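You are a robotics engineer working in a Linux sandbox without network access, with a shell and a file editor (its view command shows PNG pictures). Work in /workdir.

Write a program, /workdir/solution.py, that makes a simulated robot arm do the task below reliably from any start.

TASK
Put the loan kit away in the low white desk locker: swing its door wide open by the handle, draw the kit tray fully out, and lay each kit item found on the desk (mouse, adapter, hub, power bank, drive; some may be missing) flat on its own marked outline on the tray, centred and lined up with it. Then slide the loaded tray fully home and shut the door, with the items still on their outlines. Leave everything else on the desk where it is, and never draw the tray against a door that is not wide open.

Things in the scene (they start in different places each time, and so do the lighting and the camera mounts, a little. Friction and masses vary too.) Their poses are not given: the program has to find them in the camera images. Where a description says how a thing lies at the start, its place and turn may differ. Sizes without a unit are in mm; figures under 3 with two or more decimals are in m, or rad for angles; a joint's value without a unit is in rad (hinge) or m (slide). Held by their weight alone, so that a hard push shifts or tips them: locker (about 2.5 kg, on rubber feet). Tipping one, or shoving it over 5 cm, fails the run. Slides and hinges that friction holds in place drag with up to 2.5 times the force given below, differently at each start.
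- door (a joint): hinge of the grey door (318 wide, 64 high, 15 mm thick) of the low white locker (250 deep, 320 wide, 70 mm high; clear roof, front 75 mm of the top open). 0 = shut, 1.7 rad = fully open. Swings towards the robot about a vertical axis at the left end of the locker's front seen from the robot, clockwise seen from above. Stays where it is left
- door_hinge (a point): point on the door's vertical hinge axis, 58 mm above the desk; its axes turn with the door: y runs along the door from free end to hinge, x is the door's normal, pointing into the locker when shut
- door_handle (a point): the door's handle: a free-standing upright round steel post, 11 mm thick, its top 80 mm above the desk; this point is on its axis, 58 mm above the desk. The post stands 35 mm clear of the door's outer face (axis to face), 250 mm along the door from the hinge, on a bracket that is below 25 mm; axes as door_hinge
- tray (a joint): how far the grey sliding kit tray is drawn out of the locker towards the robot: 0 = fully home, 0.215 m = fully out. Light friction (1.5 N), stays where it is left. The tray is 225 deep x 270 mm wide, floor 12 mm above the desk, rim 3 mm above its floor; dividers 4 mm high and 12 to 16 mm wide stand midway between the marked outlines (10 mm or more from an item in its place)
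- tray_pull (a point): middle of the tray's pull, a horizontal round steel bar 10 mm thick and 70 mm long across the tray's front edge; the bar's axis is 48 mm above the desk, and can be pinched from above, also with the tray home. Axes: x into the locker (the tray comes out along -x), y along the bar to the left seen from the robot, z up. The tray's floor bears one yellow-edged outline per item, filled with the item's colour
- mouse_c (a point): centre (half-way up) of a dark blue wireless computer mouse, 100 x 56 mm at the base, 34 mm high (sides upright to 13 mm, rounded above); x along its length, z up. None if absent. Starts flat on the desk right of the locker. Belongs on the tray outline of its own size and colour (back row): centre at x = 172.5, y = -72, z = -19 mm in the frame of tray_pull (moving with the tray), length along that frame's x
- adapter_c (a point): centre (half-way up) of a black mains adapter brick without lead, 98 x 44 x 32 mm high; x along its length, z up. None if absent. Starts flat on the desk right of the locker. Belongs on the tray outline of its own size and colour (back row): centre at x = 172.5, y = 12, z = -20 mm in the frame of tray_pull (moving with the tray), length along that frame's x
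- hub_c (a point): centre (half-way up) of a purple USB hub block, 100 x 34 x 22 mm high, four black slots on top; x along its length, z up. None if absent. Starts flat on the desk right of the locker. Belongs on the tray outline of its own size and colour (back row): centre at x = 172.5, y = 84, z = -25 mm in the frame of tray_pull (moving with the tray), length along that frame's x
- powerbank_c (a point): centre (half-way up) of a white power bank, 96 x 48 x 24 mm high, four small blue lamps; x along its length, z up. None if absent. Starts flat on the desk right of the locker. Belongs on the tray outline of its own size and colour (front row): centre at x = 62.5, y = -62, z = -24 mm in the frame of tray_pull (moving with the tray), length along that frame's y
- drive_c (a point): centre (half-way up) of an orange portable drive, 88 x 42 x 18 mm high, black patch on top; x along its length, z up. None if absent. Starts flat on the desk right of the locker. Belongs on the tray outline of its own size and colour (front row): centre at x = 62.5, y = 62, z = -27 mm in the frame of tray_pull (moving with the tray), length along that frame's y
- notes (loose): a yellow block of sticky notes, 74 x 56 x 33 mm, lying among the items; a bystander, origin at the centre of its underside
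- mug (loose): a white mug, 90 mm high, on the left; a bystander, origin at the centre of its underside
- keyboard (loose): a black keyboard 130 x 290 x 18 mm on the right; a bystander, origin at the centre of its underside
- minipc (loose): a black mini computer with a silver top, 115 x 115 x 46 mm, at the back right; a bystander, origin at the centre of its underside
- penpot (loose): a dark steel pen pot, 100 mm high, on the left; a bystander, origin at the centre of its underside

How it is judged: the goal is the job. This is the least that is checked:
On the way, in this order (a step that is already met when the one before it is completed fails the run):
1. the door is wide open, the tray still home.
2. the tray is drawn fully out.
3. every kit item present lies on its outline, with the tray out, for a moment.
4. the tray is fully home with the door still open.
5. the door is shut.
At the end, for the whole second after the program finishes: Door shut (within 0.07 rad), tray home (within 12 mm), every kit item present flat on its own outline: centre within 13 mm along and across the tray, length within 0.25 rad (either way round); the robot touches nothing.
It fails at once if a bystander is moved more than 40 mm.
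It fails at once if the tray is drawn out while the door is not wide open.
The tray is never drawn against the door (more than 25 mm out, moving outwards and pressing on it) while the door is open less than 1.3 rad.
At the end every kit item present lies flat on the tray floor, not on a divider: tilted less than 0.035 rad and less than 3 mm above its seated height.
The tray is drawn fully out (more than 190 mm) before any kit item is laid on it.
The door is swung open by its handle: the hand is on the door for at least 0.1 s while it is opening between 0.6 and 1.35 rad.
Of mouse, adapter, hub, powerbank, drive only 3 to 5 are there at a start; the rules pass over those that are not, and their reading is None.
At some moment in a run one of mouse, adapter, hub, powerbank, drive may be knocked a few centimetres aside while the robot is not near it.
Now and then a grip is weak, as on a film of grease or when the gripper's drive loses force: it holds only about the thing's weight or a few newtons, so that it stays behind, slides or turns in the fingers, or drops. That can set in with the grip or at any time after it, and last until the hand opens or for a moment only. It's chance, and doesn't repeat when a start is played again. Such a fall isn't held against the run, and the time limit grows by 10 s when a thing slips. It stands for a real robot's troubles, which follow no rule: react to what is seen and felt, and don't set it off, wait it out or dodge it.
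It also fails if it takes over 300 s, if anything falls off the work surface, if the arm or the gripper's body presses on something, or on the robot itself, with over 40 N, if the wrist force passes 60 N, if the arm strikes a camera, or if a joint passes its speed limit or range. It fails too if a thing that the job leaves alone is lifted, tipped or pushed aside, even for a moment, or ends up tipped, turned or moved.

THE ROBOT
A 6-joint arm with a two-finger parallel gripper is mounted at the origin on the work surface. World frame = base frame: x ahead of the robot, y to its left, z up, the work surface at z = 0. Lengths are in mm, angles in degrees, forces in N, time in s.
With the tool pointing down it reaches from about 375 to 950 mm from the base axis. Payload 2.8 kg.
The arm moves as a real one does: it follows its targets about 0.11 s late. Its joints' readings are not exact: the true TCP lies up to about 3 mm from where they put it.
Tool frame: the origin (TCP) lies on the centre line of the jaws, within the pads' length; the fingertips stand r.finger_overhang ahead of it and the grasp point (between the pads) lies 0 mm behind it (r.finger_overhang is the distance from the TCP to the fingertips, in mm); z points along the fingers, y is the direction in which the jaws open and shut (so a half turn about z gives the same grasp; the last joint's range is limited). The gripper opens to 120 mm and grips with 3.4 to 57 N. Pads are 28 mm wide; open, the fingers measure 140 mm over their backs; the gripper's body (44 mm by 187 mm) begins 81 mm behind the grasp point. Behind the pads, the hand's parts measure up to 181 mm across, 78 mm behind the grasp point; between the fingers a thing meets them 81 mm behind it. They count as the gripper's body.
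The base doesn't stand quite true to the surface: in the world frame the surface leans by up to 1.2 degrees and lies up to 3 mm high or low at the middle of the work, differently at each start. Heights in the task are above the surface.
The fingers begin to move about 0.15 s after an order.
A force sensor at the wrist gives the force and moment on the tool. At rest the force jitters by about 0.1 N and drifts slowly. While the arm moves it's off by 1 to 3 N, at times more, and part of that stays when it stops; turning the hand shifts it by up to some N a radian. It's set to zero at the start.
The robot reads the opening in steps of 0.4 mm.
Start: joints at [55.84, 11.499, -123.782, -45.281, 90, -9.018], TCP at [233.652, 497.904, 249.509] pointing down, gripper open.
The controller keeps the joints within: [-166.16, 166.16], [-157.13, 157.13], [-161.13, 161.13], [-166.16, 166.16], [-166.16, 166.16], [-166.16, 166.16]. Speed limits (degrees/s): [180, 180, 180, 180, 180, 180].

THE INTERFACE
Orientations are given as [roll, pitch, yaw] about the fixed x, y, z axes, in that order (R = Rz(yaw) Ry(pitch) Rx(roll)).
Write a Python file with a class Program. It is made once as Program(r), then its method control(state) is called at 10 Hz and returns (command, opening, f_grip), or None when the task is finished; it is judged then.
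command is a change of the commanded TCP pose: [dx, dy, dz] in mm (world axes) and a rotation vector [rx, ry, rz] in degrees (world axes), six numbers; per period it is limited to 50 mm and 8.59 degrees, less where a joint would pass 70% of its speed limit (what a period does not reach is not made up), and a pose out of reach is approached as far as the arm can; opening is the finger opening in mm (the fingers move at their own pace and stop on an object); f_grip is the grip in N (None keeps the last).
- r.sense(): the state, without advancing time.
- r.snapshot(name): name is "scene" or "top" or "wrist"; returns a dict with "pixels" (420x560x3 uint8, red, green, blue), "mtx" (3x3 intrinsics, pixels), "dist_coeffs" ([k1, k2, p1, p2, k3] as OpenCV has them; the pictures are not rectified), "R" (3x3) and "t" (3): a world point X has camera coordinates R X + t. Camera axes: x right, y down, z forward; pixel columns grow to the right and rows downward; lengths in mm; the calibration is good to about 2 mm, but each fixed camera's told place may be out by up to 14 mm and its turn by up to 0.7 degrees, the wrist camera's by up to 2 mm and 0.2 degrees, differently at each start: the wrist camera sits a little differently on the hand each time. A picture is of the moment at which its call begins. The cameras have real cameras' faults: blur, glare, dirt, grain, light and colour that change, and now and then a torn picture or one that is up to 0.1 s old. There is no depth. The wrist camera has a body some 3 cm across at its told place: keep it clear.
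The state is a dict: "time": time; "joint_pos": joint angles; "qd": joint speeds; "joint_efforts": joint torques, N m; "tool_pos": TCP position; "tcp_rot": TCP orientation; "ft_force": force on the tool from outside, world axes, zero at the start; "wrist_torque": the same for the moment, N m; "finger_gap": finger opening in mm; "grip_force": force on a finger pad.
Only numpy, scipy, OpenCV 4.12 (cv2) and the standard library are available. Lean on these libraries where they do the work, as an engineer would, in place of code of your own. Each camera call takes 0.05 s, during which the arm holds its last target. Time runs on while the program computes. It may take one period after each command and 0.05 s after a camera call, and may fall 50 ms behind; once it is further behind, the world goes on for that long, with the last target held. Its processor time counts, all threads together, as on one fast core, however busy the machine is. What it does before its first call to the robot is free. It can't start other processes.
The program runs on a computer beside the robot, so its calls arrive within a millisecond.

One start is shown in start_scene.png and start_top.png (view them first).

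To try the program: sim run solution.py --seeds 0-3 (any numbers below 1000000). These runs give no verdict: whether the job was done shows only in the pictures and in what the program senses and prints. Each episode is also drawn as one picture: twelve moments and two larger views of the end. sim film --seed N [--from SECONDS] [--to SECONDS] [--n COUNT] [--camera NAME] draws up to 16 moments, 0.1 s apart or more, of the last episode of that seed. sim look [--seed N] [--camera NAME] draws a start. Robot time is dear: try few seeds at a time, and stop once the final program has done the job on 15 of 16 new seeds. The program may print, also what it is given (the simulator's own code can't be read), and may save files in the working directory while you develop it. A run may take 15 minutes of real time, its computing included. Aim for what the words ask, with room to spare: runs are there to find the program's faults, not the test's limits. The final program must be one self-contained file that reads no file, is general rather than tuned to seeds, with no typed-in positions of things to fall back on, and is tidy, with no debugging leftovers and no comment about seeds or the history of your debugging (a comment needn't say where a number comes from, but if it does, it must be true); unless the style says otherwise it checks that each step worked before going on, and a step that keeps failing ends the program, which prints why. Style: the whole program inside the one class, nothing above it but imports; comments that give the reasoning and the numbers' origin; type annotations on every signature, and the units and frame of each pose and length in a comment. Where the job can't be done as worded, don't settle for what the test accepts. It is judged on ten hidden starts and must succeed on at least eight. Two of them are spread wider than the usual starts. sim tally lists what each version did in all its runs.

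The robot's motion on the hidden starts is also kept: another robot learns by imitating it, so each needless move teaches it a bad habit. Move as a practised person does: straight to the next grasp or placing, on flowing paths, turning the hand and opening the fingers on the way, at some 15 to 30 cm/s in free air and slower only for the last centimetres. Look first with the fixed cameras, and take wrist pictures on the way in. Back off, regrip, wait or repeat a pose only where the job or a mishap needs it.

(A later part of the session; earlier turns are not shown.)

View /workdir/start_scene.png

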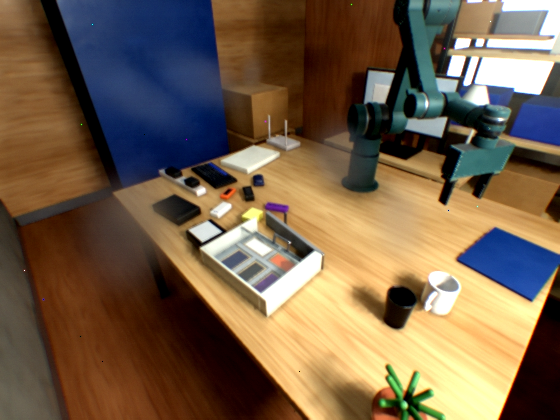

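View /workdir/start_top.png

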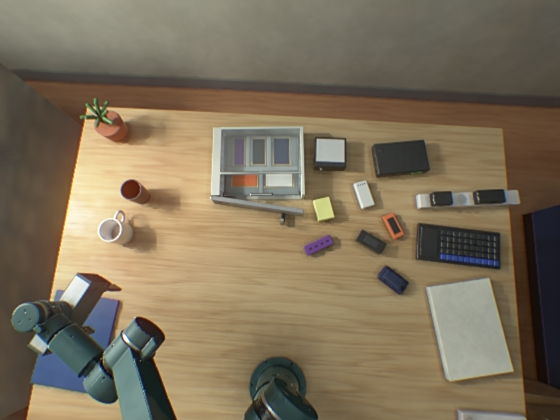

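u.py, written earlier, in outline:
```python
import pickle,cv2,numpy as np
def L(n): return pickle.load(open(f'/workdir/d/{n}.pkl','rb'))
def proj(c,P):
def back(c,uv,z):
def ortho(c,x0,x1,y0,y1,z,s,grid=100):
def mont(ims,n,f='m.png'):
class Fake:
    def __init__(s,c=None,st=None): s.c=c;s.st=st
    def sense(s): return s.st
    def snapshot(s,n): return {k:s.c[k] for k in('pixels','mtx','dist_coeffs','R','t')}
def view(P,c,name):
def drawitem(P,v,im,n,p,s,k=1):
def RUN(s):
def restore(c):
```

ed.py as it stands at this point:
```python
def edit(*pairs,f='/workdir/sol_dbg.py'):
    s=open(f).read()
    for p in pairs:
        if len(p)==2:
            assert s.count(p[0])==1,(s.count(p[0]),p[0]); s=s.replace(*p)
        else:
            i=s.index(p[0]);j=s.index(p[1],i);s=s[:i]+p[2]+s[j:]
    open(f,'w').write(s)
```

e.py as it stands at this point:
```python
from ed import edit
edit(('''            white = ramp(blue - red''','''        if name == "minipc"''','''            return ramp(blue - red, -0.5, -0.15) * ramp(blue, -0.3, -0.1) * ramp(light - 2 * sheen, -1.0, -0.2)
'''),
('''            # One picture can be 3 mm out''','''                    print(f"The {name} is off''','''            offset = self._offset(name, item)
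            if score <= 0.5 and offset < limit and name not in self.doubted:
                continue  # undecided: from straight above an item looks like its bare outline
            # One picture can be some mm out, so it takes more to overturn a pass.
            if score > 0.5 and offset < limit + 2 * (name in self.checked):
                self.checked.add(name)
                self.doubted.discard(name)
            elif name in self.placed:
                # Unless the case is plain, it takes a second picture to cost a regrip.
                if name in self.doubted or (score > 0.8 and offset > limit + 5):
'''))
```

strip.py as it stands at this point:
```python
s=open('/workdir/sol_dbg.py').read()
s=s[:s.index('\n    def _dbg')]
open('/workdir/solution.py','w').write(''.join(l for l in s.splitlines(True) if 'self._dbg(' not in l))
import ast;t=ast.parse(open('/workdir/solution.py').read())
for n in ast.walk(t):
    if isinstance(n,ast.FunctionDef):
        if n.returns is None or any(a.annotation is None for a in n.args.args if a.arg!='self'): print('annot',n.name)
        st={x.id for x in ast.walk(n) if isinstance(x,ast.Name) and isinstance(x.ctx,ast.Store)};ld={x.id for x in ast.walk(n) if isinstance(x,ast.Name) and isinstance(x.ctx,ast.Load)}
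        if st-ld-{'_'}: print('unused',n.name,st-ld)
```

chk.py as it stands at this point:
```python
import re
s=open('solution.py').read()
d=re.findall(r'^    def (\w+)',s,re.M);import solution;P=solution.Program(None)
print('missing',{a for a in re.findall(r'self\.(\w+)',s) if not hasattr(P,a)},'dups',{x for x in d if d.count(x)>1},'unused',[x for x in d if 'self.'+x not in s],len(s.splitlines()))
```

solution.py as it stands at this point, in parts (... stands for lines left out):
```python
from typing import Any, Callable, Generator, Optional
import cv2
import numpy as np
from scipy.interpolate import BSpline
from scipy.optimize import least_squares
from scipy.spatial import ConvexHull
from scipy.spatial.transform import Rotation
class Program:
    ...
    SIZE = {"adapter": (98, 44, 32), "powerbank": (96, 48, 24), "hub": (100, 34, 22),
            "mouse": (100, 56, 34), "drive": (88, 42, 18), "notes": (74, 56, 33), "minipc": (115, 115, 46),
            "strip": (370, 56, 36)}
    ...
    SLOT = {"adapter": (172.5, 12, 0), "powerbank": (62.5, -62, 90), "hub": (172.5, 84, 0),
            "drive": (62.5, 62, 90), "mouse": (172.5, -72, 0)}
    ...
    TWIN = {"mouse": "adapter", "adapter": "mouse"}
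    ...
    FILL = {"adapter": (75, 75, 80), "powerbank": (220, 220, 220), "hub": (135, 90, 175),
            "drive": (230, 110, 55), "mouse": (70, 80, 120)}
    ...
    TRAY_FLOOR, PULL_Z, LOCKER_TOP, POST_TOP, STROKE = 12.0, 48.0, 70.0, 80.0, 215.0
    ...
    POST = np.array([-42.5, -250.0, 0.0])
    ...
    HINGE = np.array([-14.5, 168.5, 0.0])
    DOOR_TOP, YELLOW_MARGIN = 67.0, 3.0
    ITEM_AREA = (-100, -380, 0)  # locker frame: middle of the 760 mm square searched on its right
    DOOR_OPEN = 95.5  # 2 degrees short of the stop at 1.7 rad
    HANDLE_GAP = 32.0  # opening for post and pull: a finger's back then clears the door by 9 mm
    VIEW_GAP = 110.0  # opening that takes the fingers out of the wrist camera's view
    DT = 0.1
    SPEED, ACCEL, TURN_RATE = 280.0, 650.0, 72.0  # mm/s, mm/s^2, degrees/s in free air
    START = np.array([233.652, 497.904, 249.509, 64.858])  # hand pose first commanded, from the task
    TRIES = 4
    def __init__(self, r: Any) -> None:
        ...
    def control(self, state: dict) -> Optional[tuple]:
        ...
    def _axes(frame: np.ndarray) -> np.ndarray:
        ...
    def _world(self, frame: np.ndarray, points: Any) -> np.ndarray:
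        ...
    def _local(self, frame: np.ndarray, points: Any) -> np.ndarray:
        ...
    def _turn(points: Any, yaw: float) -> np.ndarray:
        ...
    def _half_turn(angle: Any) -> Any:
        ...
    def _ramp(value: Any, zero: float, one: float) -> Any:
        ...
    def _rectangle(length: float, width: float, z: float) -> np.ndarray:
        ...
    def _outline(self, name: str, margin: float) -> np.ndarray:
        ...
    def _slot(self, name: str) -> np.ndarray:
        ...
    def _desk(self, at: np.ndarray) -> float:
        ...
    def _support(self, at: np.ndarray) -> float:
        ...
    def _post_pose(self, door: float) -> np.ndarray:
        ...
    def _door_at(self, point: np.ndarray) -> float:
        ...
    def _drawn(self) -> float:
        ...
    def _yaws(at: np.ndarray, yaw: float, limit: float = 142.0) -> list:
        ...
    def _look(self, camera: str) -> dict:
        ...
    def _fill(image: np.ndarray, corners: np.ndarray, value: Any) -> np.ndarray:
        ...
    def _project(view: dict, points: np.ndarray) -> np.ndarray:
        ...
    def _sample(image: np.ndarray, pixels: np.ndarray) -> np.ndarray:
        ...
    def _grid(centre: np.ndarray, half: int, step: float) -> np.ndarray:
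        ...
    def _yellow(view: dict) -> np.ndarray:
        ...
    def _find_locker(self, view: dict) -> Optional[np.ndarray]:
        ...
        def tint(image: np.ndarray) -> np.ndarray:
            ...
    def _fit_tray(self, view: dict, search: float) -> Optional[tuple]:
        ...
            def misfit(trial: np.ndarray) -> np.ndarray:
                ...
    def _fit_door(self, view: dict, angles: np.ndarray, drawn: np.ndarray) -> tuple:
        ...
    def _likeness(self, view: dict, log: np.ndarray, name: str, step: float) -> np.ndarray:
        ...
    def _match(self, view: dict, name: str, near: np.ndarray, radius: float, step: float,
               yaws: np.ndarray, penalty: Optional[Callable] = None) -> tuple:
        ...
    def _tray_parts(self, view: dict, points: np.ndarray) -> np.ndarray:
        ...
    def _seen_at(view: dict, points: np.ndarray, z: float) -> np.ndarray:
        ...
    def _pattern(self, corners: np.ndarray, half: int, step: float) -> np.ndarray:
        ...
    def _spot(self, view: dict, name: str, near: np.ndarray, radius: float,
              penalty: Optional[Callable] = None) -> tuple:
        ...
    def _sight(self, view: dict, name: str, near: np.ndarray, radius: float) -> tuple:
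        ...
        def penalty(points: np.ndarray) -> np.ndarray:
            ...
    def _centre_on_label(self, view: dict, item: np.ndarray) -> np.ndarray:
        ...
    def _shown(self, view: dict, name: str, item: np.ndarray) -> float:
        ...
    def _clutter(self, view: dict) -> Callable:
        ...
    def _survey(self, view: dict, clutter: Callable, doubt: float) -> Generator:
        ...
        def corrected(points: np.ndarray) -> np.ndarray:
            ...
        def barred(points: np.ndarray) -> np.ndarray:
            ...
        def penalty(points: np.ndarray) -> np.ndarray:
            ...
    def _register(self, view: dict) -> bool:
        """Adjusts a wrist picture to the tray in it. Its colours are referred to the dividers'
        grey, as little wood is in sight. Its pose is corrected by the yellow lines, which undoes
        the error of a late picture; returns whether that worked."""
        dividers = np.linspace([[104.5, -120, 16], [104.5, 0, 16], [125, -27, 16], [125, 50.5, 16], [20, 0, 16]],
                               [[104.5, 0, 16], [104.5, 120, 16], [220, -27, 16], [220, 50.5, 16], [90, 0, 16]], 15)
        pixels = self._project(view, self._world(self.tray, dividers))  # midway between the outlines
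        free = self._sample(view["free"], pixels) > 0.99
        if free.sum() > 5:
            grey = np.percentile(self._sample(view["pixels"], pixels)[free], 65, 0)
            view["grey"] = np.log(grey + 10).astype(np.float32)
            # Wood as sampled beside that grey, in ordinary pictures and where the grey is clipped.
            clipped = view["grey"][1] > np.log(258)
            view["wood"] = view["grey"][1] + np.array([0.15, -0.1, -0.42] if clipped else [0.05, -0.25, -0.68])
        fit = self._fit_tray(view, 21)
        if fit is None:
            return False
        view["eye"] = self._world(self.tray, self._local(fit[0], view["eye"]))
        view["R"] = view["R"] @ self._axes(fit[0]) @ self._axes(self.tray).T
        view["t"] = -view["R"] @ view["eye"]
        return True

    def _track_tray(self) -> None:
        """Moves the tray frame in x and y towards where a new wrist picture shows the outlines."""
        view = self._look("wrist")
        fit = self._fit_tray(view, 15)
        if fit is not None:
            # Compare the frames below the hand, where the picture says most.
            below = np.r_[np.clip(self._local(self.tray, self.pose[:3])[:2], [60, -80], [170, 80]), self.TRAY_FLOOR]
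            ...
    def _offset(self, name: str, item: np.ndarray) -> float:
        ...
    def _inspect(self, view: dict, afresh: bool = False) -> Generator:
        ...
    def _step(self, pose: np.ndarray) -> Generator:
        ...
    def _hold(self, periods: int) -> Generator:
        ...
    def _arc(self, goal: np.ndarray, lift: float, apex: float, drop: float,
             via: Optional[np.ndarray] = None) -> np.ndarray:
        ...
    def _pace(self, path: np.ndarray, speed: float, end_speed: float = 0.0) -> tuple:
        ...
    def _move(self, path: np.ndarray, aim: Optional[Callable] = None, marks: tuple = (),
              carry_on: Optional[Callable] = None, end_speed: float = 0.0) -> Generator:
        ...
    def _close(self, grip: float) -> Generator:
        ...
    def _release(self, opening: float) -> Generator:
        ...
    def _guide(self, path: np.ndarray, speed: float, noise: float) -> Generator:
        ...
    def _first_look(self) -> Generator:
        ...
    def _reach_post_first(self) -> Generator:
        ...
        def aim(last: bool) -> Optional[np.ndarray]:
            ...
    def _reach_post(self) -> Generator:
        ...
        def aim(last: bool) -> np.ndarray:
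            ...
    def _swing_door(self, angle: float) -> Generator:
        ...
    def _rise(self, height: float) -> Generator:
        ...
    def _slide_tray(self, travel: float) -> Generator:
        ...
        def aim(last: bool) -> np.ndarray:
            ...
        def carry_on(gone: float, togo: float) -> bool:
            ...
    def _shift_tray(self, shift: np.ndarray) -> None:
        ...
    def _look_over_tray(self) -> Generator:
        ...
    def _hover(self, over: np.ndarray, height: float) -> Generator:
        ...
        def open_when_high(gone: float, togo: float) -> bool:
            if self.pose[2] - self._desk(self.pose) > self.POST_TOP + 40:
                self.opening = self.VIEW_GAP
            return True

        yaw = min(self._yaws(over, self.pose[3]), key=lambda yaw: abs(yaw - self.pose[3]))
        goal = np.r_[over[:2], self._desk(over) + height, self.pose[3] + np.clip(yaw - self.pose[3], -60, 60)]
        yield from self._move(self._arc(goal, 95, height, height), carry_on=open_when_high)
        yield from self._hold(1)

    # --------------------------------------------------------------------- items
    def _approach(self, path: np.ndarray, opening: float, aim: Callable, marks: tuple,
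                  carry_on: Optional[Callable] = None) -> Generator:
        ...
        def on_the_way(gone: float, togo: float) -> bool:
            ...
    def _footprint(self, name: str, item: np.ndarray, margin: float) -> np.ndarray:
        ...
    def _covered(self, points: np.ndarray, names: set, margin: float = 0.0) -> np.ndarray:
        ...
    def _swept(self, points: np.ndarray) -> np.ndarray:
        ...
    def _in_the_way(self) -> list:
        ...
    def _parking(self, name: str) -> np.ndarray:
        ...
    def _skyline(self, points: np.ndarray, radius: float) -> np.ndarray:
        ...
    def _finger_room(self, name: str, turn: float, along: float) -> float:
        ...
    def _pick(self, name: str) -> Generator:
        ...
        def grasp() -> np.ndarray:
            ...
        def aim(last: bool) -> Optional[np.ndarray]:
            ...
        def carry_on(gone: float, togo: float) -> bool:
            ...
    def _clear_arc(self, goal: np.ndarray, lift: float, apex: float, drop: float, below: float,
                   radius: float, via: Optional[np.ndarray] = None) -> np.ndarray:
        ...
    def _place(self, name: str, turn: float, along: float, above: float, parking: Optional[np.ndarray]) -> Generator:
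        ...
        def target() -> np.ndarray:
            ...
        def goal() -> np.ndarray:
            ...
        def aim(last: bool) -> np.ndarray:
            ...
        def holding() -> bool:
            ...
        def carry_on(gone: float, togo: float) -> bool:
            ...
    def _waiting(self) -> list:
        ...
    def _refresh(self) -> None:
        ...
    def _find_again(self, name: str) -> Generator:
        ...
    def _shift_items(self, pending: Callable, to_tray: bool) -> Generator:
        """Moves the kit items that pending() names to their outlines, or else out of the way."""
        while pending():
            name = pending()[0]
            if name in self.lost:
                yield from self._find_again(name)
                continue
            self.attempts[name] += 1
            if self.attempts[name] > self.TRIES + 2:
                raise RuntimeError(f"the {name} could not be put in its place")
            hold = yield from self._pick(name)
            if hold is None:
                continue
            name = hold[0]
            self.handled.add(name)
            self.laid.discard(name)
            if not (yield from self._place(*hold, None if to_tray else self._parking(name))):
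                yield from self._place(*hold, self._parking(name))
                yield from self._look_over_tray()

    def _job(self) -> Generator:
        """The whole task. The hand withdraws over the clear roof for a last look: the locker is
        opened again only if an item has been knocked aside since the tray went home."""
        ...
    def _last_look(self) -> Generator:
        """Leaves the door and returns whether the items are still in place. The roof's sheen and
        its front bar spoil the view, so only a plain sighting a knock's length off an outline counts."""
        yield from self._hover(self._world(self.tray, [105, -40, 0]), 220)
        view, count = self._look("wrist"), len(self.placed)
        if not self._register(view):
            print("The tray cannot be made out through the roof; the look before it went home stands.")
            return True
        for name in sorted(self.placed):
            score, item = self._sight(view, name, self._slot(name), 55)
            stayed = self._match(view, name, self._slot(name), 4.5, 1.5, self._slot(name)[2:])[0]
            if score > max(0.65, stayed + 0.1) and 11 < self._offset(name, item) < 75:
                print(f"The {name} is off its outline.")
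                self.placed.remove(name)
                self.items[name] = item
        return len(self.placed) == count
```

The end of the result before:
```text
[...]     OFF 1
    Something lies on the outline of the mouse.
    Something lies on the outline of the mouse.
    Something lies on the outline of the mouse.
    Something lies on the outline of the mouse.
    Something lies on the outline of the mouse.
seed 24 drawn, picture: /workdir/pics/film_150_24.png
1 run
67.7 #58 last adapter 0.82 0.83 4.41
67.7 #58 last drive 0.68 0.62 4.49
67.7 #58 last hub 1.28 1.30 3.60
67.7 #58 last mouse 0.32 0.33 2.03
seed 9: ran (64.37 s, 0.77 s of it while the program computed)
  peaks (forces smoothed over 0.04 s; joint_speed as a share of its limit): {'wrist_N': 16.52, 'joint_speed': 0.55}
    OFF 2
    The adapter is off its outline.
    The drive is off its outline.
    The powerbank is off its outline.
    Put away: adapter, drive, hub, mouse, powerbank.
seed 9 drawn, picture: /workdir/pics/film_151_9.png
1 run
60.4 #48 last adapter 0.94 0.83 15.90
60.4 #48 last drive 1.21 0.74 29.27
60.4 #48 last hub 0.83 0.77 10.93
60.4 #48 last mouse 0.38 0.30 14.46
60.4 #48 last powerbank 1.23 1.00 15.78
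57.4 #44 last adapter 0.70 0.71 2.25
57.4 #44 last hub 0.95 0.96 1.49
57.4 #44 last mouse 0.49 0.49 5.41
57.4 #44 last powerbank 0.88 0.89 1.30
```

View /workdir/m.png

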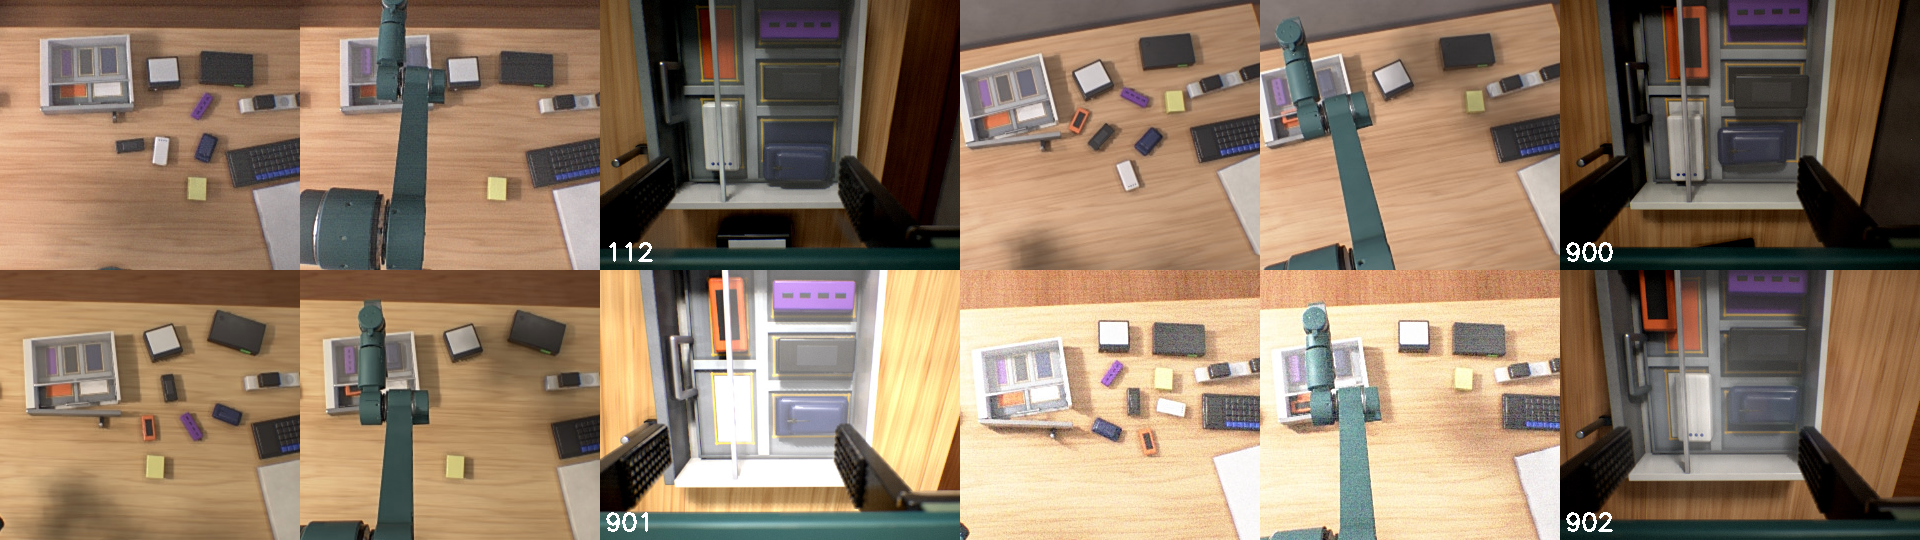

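```bash
cd /workdir && rm d/r901.pkl; cp $(sim film --seed 24 --from 37 --to 103 --n 16 --camera wrist | awk '{print $2}') m1.png;  cp $(sim film --seed 24 --from 97 --to 103 --n 12 --camera wrist | awk '{print $2}') m2.png
```

View /workdir/m1.png

View /workdir/m2.png

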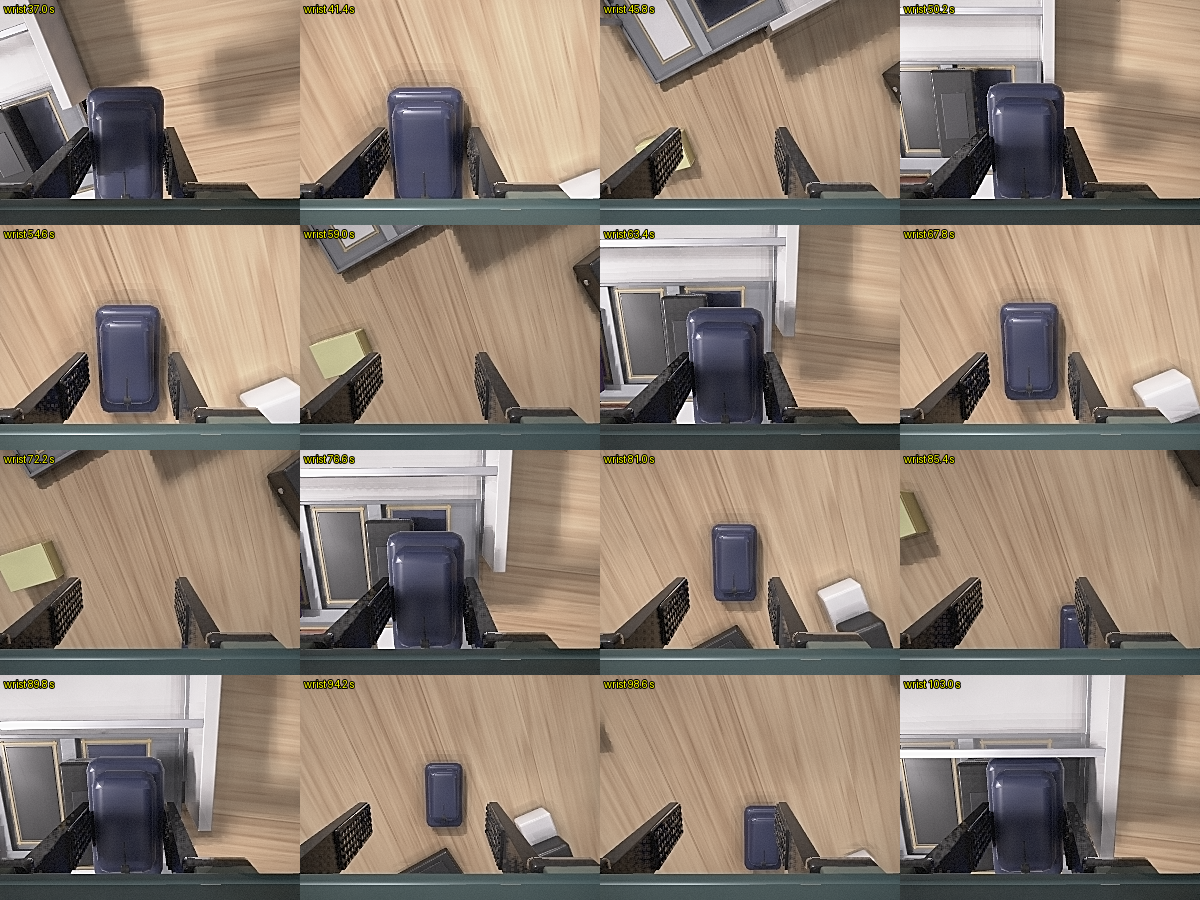

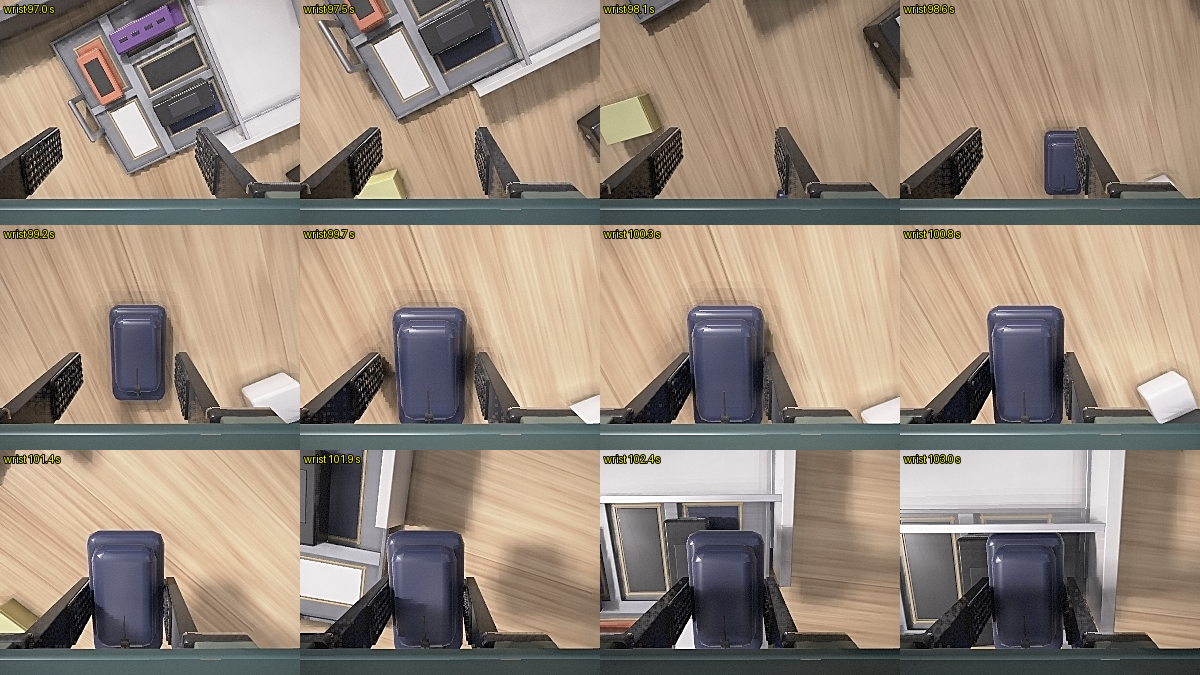

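```bash
cd /workdir && cat > t11.py <<'E'
from u import *
import sys
ims=[]
for s in (112,900,902,24,105,15,22,10):
    V=RUN(s)['V'];P,v=restore(V[-3]);P.measured=True;P._register(v)
    def pick(pts): return np.median(P._sample(v['pixels'],P._project(v,P._world(P.tray,pts))).reshape(-1,3),0)
    print(s,np.exp(v['grey'])-10,'ad',pick(P._grid(np.array([172,12,30]),4,4)*[1,1,1]),'mo',pick(P._grid(np.array([172,-72,30]),4,4)),'floor',pick(P._grid(np.array([172,-125,12]),2,2)))
    log=np.log(cv2.GaussianBlur(v['pixels'].astype(np.float32),(0,0),1)+10)
    g=lambda a:cv2.cvtColor(np.uint8(a*255),cv2.COLOR_GRAY2BGR)
    t=log-v['grey']
    ims+=[x[:320,100:420] for x in(np.ascontiguousarray(v['pixels'][...,::-1]),g(P._likeness(v,log,'mouse',1)),g(P._ramp(t[...,2]-t[...,1],0,.25)))]
mont(ims,6)
E
python3 t11.py
```

View /workdir/m.png

```text
112 [117. 122. 120.] ad [57. 57. 55.] mo [53. 56. 67.] floor [50. 53. 67.]
900 [115.45 115.   110.45] ad [59. 56. 52.] mo [56. 56. 69.] floor [75. 74. 72.]
902 [147.45 147.   146.45] ad [73. 72. 70.] mo [85. 87. 98.] floor [119. 119. 122.]
24 [254. 255. 255.] ad [153. 151. 151.] mo [143. 146. 174.] floor [217. 217. 217.]
105 [195.45 205.45 202.45] ad [102. 109. 106.] mo [ 98. 109. 128.] floor [157. 170. 169.]
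15 [145.   163.   183.45] ad [73. 84. 97.] mo [ 75.  89. 118.] floor [103. 124. 141.]
22 [116.45 119.45 122.45] ad [59. 60. 61.] mo [57. 60. 79.] floor [ 92. 101. 103.]
10 [154.45 159.   158.  ] ad [67. 68. 67.] mo [70. 73. 92.] floor [87. 89. 89.]
```

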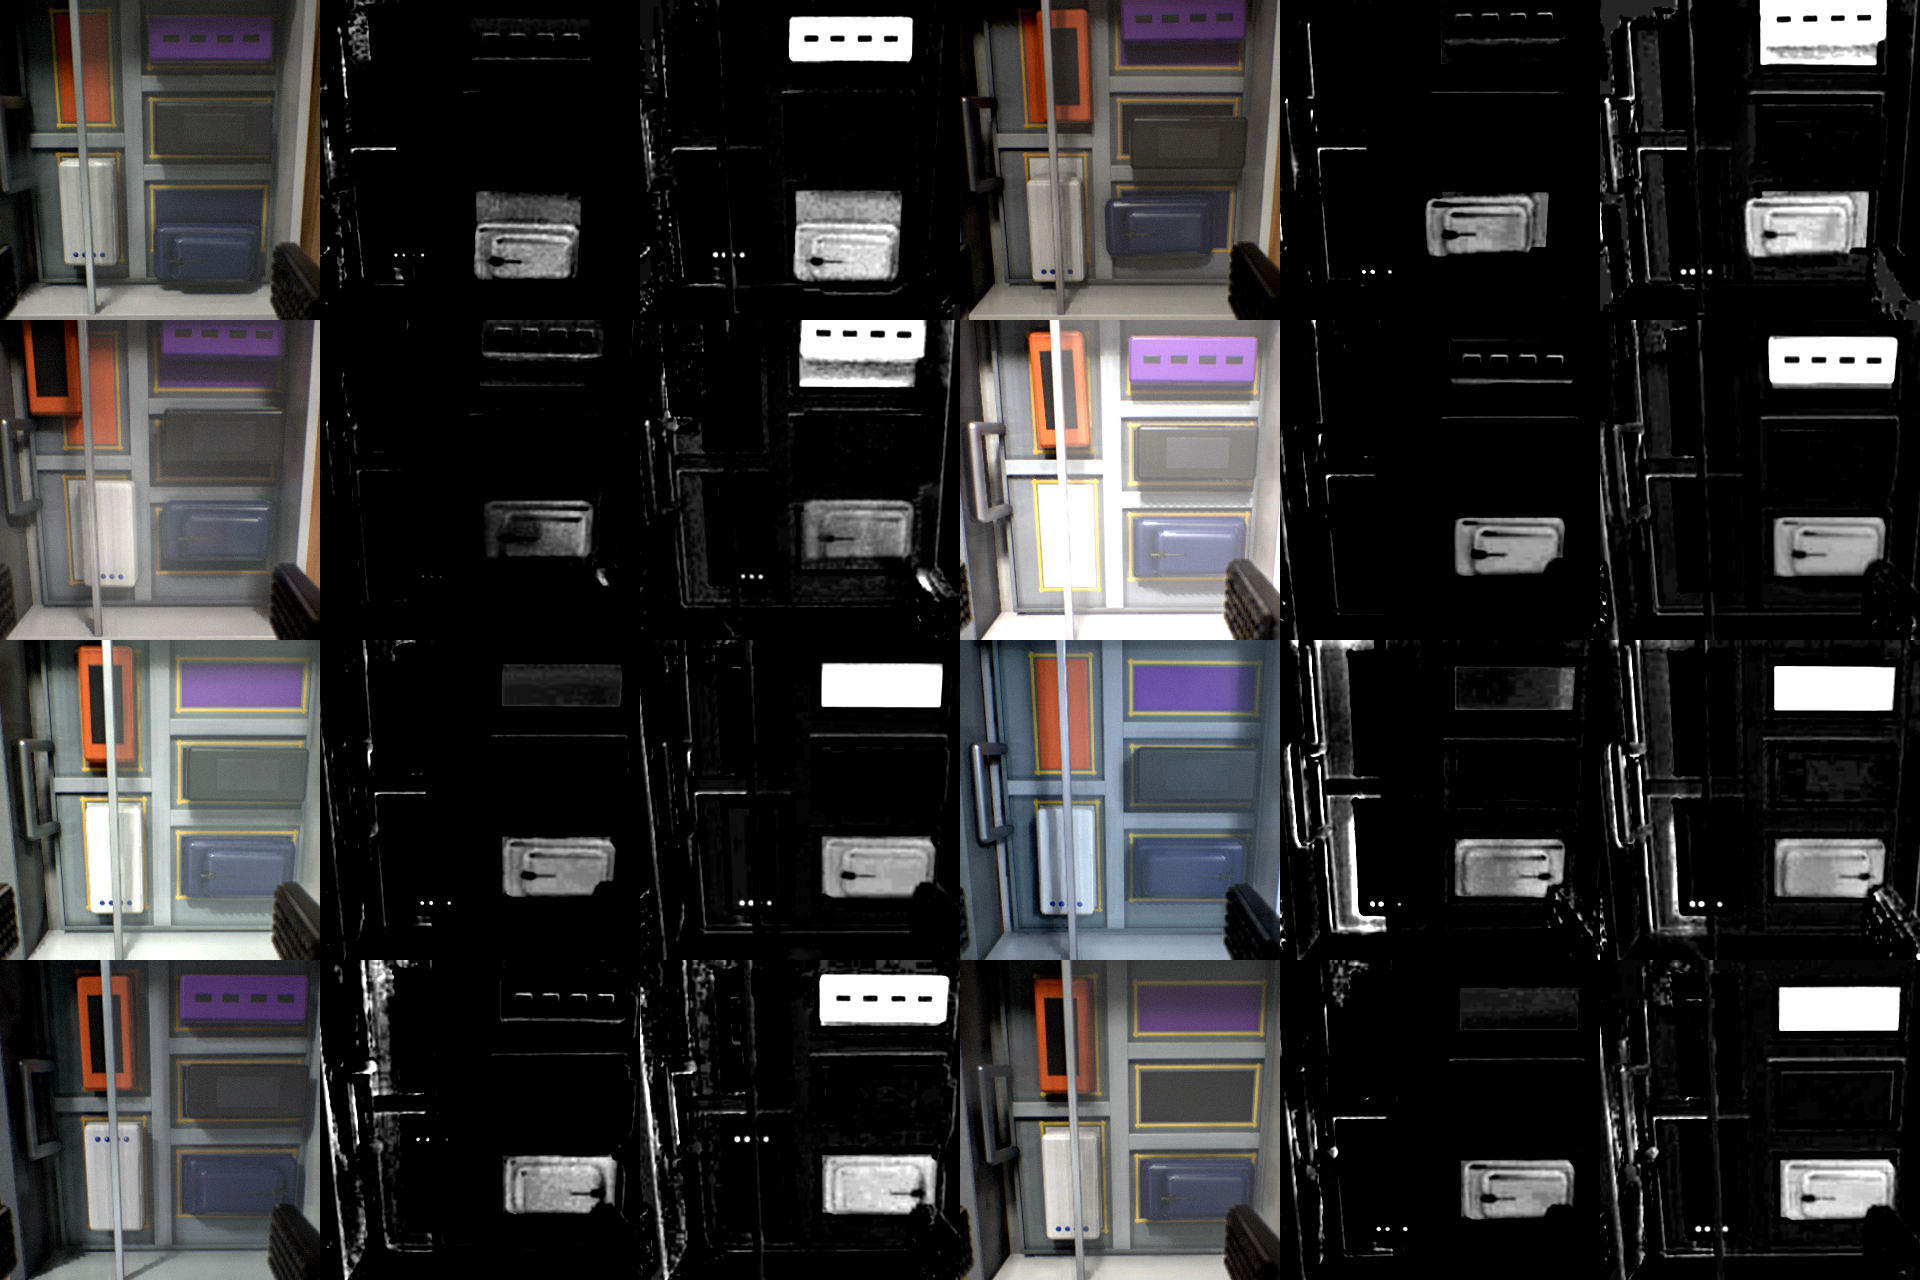

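```bash
cd /workdir && cat > t12.py <<'E'
from u import *
import sys
from multiprocessing import Pool
K=float(sys.argv[1])
def f(a):
    s,i=a;V=RUN(s)['V'];P,v=restore(V[i]);P.measured=True;P.handled=set(P.SLOT)
    if not P._register(v):return f'{a} noreg',None
    roof=P._project(v,P._world(P.locker,P._rectangle(175,320,70)+[155.5,10,0]))
    m=P._fill(np.zeros_like(v['free']),roof,K)[...,None]
    v['pixels']=np.uint8(np.clip((v['pixels']-m*(np.exp(v['grey'])-10))/(1-m),0.2*v['pixels'],255));del v['yellow']
    o=f'{a} ';im=np.ascontiguousarray(v['pixels'][...,::-1])
    for k in sorted(P.placed):
        p=P._slot(k);sc,q=P._sight(v,k,p,55);st=P._match(v,k,p,4.5,1.5,p[2:])[0];d=P._offset(k,q);drawitem(P,v,im,k,q,sc)
        o+=f'{k[0]} {sc:.2f}/{st:.2f} {d:3.0f}{"*" if sc>max(.65,st+.1) and 11<d<75 else " "}| '
    return o,im[:320,100:420]
R=Pool(4).map(f,[(112,-3),(112,-4),(900,-3),(900,-6),(902,-3),(902,-6),(15,37),(104,-3)]+[(s,i) for s in(24,105,15,22,10,8,11,12,13,14,23) for i in(-3,-4)])
print('\n'.join(r[0] for r in R));mont([r[1] for r in R if r[1] is not None][:12],6)
E
export OPENBLAS_NUM_THREADS=1; python3 t12.py .25; python3 t12.py .33
```

View /workdir/m.png

```text
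(112, -3) a 1.00/0.98   2 | h 1.46/1.48   1 | m 1.09/0.82  28*| p 0.87/0.89   1 | 
(112, -4) a 0.97/0.98   3 | h 1.43/1.44   1 | m 0.87/0.87   4 | p 0.85/0.87   1 | 
(900, -3) a 1.14/0.99  10 | d 1.43/1.03  17*| h 1.12/1.06   9 | m 1.19/1.00  15*| p 1.18/1.00  14*| 
(900, -6) a 1.15/0.98  10 | d 1.42/1.03  17*| h 1.05/1.03   8 | m 1.18/0.99  15*| p 1.17/0.99  14*| 
(902, -3) a 1.17/1.05  15*| d 1.22/0.81  29*| h 1.21/1.08  11 | m 0.77/0.53  15*| p 1.23/0.95  14*| 
(902, -6) a 1.16/1.04  15*| d 1.22/0.81  29*| h 1.21/1.07  11 | m 0.75/0.53  15*| p 1.23/0.96  16*| 
(15, 37) a 0.98/0.98   2 | m 0.59/0.62   2 | p 0.94/0.59  11*| 
(104, -3) a 0.99/1.01   7 | d 1.35/1.36   3 | h 1.57/1.55   3 | p 1.19/1.20   1 | 
(24, -3) a 0.85/0.89   4 | d 1.03/0.96   4 | h 1.43/1.46   4 | m 0.52/0.53   4 | 
(24, -4) a 0.89/0.94   4 | d 1.03/0.96   4 | h 1.44/1.46   4 | m 0.50/0.53   3 | 
(105, -3) a 0.81/0.79   3 | d 1.09/1.08   4 | m 0.91/0.93   2 | p 0.57/0.55   3 | 
(105, -4) a 0.79/0.78   3 | d 1.06/1.07   4 | m 0.93/0.94   2 | p 0.57/0.54   3 | 
(15, -3) a 0.97/0.98   2 | m 0.60/0.63   4 | p 1.25/1.24   1 | 
(15, -4) a 1.00/1.00   1 | m 0.60/0.62   3 | p 1.22/1.22   1 | 
(22, -3) a 0.87/0.92   3 | d 1.41/1.40   4 | h 1.62/1.62   2 | m 0.78/0.82   4 | p 1.03/1.03   2 | 
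(22, -4) a 0.83/0.93   3 | d 1.40/1.40   4 | h 1.61/1.61   2 | m 0.78/0.82   4 | p 1.04/1.04   2 | 
(10, -3) d 1.26/1.27   1 | m 0.84/0.85   2 | p 1.20/1.21   1 | 
(10, -4) d 1.26/1.27   1 | m 0.80/0.81   2 | p 1.12/1.13   1 | 
(8, -3) d 0.98/0.99   1 | h 1.46/1.45   3 | m 0.41/0.40   1 | p 1.09/1.11   3 | 
(8, -4) d 0.98/0.99   1 | h 1.46/1.45   3 | m 0.40/0.40   1 | p 1.15/1.16   3 | 
(11, -3) a 1.11/1.12   3 | d 1.07/1.09   3 | h 1.44/1.44   2 | m 0.36/0.36   2 | p 0.95/0.96   1 | 
(11, -4) a 1.16/1.18   3 | d 1.11/1.12   2 | h 1.46/1.46   2 | m 0.39/0.40   2 | p 1.09/1.10   1 | 
(12, -3) a 1.30/1.31   2 | m 0.44/0.42   1 | p 1.16/1.17   2 | 
(12, -4) a 1.32/1.30   3 | m 0.40/0.40   1 | p 1.15/1.16   2 | 
(13, -3) a 1.20/1.17   1 | d 1.11/1.08   2 | h 1.40/1.42   2 | p 1.03/1.03   2 | 
(13, -4) a 1.21/1.18   1 | d 1.11/1.09   2 | h 1.40/1.42   2 | p 1.02/1.03   2 | 
(14, -3) a 1.13/1.09   2 | h 1.36/1.39   4 | m 0.34/0.33   1 | p 1.01/1.06   2 | 
(14, -4) a 1.10/1.07   2 | h 1.39/1.41   4 | m 0.30/0.29   1 | p 1.05/1.07   3 | 
(23, -3) d 1.05/1.05   2 | h 1.38/1.40   2 | m 0.69/0.69   0 | p 0.96/0.97   1 | 
(23, -4) d 1.04/1.04   2 | h 1.38/1.39   2 | m 0.67/0.67   0 | p 0.95/0.95   1 | 
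(112, -3) a 0.97/0.95   3 | h 1.38/1.41   3 | m 1.15/0.91  28*| p 0.86/0.88   1 | 
(112, -4) a 0.95/0.96   3 | h 1.45/1.47   2 | m 1.07/1.05   4 | p 0.83/0.85   1 | 
(900, -3) a 1.07/1.01   8 | d 1.46/1.02  17*| h 1.07/0.94  19*| m 1.25/1.03  15*| p 1.18/1.00  14*| 
(900, -6) a 1.09/1.01  11 | d 1.45/1.03  17*| h 1.07/0.95  19*| m 1.25/1.04  15*| p 1.18/0.99  14*| 
(902, -3) a 1.21/1.11  15*| d 1.21/0.81  29*| h 1.13/0.95  10 | m 0.97/0.63  15*| p 1.22/0.91  14*| 
(902, -6) a 1.20/1.09  15*| d 1.22/0.80  29*| h 1.12/0.93  10 | m 0.95/0.62  15*| p 1.22/0.92  16*| 
(15, 37) a 0.94/0.99   3 | m 0.66/0.68   3 | p 0.84/0.50  11*| 
(104, -3) a 1.04/1.06   7 | d 1.37/1.38   3 | h 1.61/1.61   3 | p 1.19/1.20   1 | 
(24, -3) a 0.90/0.93   4 | d 1.06/0.99   4 | h 1.49/1.52   4 | m 0.58/0.58   4 | 
(24, -4) a 0.93/0.99   5 | d 1.06/0.98   4 | h 1.51/1.52   4 | m 0.59/0.59   4 | 
(105, -3) a 0.84/0.86   3 | d 1.13/1.12   4 | m 1.01/1.02   2 | p 0.56/0.54   3 | 
(105, -4) a 0.86/0.85   3 | d 1.11/1.11   4 | m 1.01/1.02   2 | p 0.55/0.52   3 | 
(15, -3) a 0.91/0.99   3 | m 0.61/0.64   3 | p 1.25/1.25   1 | 
(15, -4) a 0.95/1.02   3 | m 0.63/0.65   3 | p 1.22/1.22   1 | 
(22, -3) a 0.90/0.94   3 | d 1.43/1.43   4 | h 1.65/1.65   2 | m 0.82/0.86   4 | p 1.04/1.04   2 | 
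(22, -4) a 0.87/0.96   3 | d 1.42/1.42   4 | h 1.64/1.64   2 | m 0.82/0.85   4 | p 1.04/1.04   2 | 
(10, -3) d 1.29/1.29   1 | m 0.90/0.90   2 | p 1.21/1.22   1 | 
(10, -4) d 1.29/1.30   1 | m 0.86/0.87   2 | p 1.13/1.14   1 | 
(8, -3) d 1.00/1.01   1 | h 1.55/1.54   3 | m 0.52/0.52   1 | p 1.06/1.08   3 | 
(8, -4) d 1.00/1.02   1 | h 1.57/1.55   3 | m 0.52/0.52   1 | p 1.13/1.14   3 | 
(11, -3) a 1.16/1.18   3 | d 1.09/1.11   3 | h 1.54/1.52   3 | m 0.47/0.47   2 | p 0.96/0.97   1 | 
(11, -4) a 1.20/1.21   3 | d 1.13/1.14   2 | h 1.53/1.54   2 | m 0.51/0.51   2 | p 1.09/1.11   1 | 
(12, -3) a 1.36/1.36   3 | m 0.43/0.42   1 | p 1.16/1.17   2 | 
(12, -4) a 1.33/1.33   3 | m 0.40/0.40   1 | p 1.16/1.17   2 | 
(13, -3) a 1.26/1.23   1 | d 1.13/1.09   2 | h 1.49/1.51   2 | p 1.02/1.03   2 | 
(13, -4) a 1.26/1.24   1 | d 1.13/1.10   2 | h 1.49/1.50   2 | p 1.02/1.02   2 | 
(14, -3) a 1.13/1.11   2 | h 1.43/1.45   3 | m 0.42/0.43   1 | p 1.01/1.06   2 | 
(14, -4) a 1.06/1.06   2 | h 1.45/1.48   3 | m 0.39/0.38   1 | p 1.03/1.06   3 | 
(23, -3) d 1.09/1.10   3 | h 1.48/1.50   2 | m 0.84/0.86   2 | p 0.96/0.96   1 | 
(23, -4) d 1.10/1.08   2 | h 1.47/1.49   2 | m 0.83/0.84   2 | p 0.95/0.95   1 |
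```

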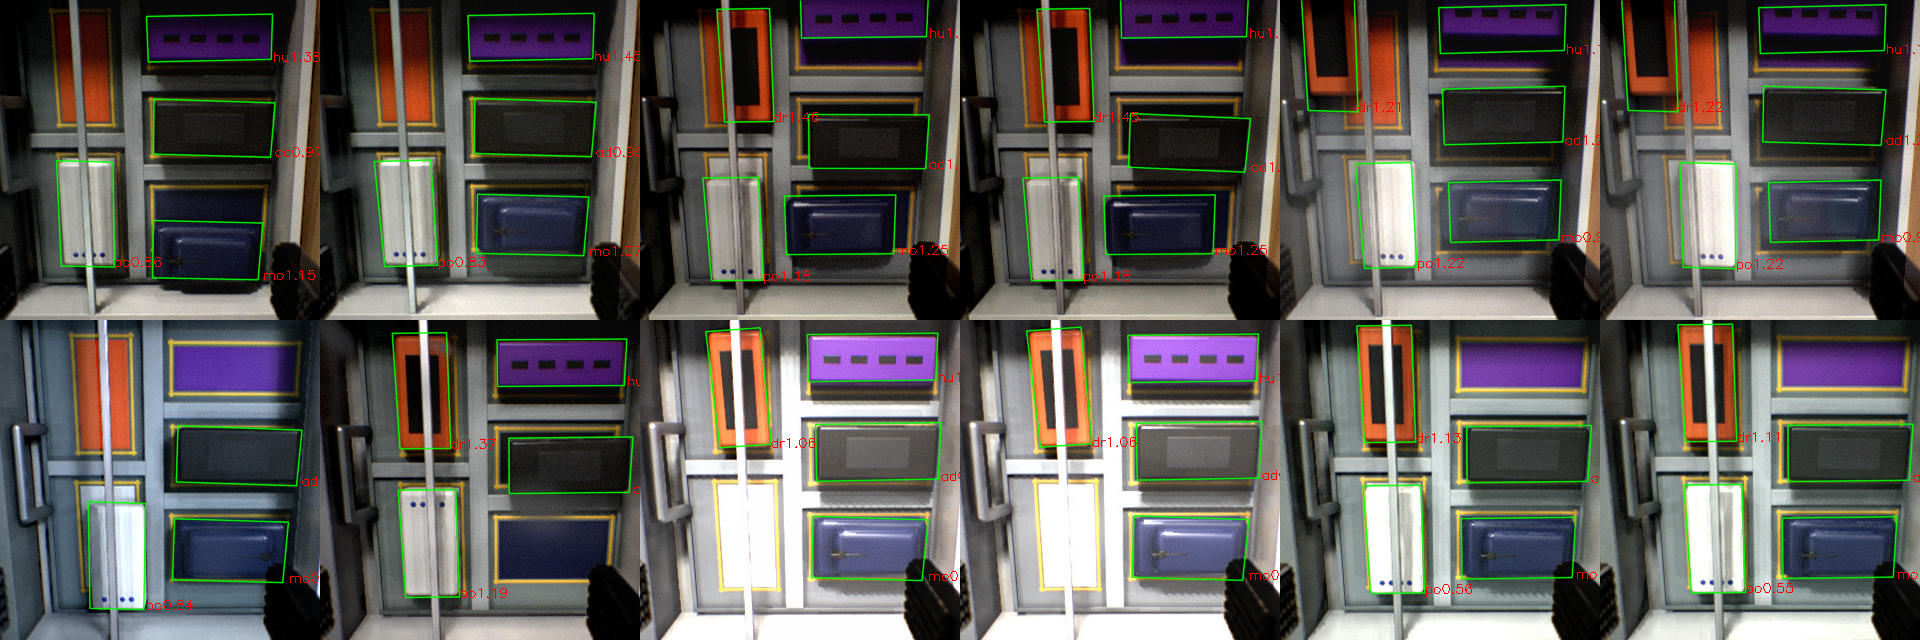

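```bash
cd /workdir && cat > e.py <<'E'
from ed import edit
edit(('''        """Leaves the door and returns whether''','''        view, count =''','''        """Leaves the door and returns whether the items are still in place. The roof's front bar
        spoils the view, so only a better match a knock's length off an outline counts."""
        yield from self._hover(self._world(self.tray, [122, -33, 0]), 238)
'''),
('''            return True
        for name in sorted(self.placed):
''','''            return True
        # In the pictures the roof veils what lies below it with some 30 % of the dividers' grey.
        roof = self._world(self.locker, self._rectangle(175, 320, self.LOCKER_TOP) + [155.5, 10, 0])
        veil = self._fill(np.zeros_like(view["free"]), self._project(view, roof), 0.3)[..., None]
        clear = (view["pixels"] - veil * (np.exp(view["grey"]) - 10)) / (1 - veil)
        view["pixels"] = np.uint8(np.clip(clear, 0.2 * view["pixels"], 255))
        del view["yellow"]
        for name in sorted(self.placed):
'''),
('if score > max(0.65, stayed + 0.1) and 11 < self','if score > max(0.55, stayed + 0.07) and 10 < self'),
('''                yield from self._place(*hold, self._parking(name))
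                yield from self._look_over_tray()
''','''                yield from self._place(*hold, self._parking(name))
                yield from self._look_over_tray()
                if name in blocked and self.laid <= self.placed:  # pressing again would only shift the locker
                    raise RuntimeError(f"the outline of the {name} is blocked by something unseen")
                blocked.add(name)
'''),
('''        while pending():
''','''        blocked = set()
        while pending():
'''))
E
python3 e.py; python3 strip.py; python3 chk.py; awk 'length>120' solution.py; sim run solution.py --seeds 116 | grep -v -E "drawn,|printed"
```

```text
missing set() dups set() unused ['__init__', 'control'] 1303
seed 116: ran (91.98 s, 1.43 s of it while the program computed)
  peaks (forces smoothed over 0.04 s; joint_speed as a share of its limit): {'wrist_N': 16.07, 'joint_speed': 0.51}
    The powerbank is off its outline.
    Put away: drive, hub, mouse, powerbank.
1 run
```

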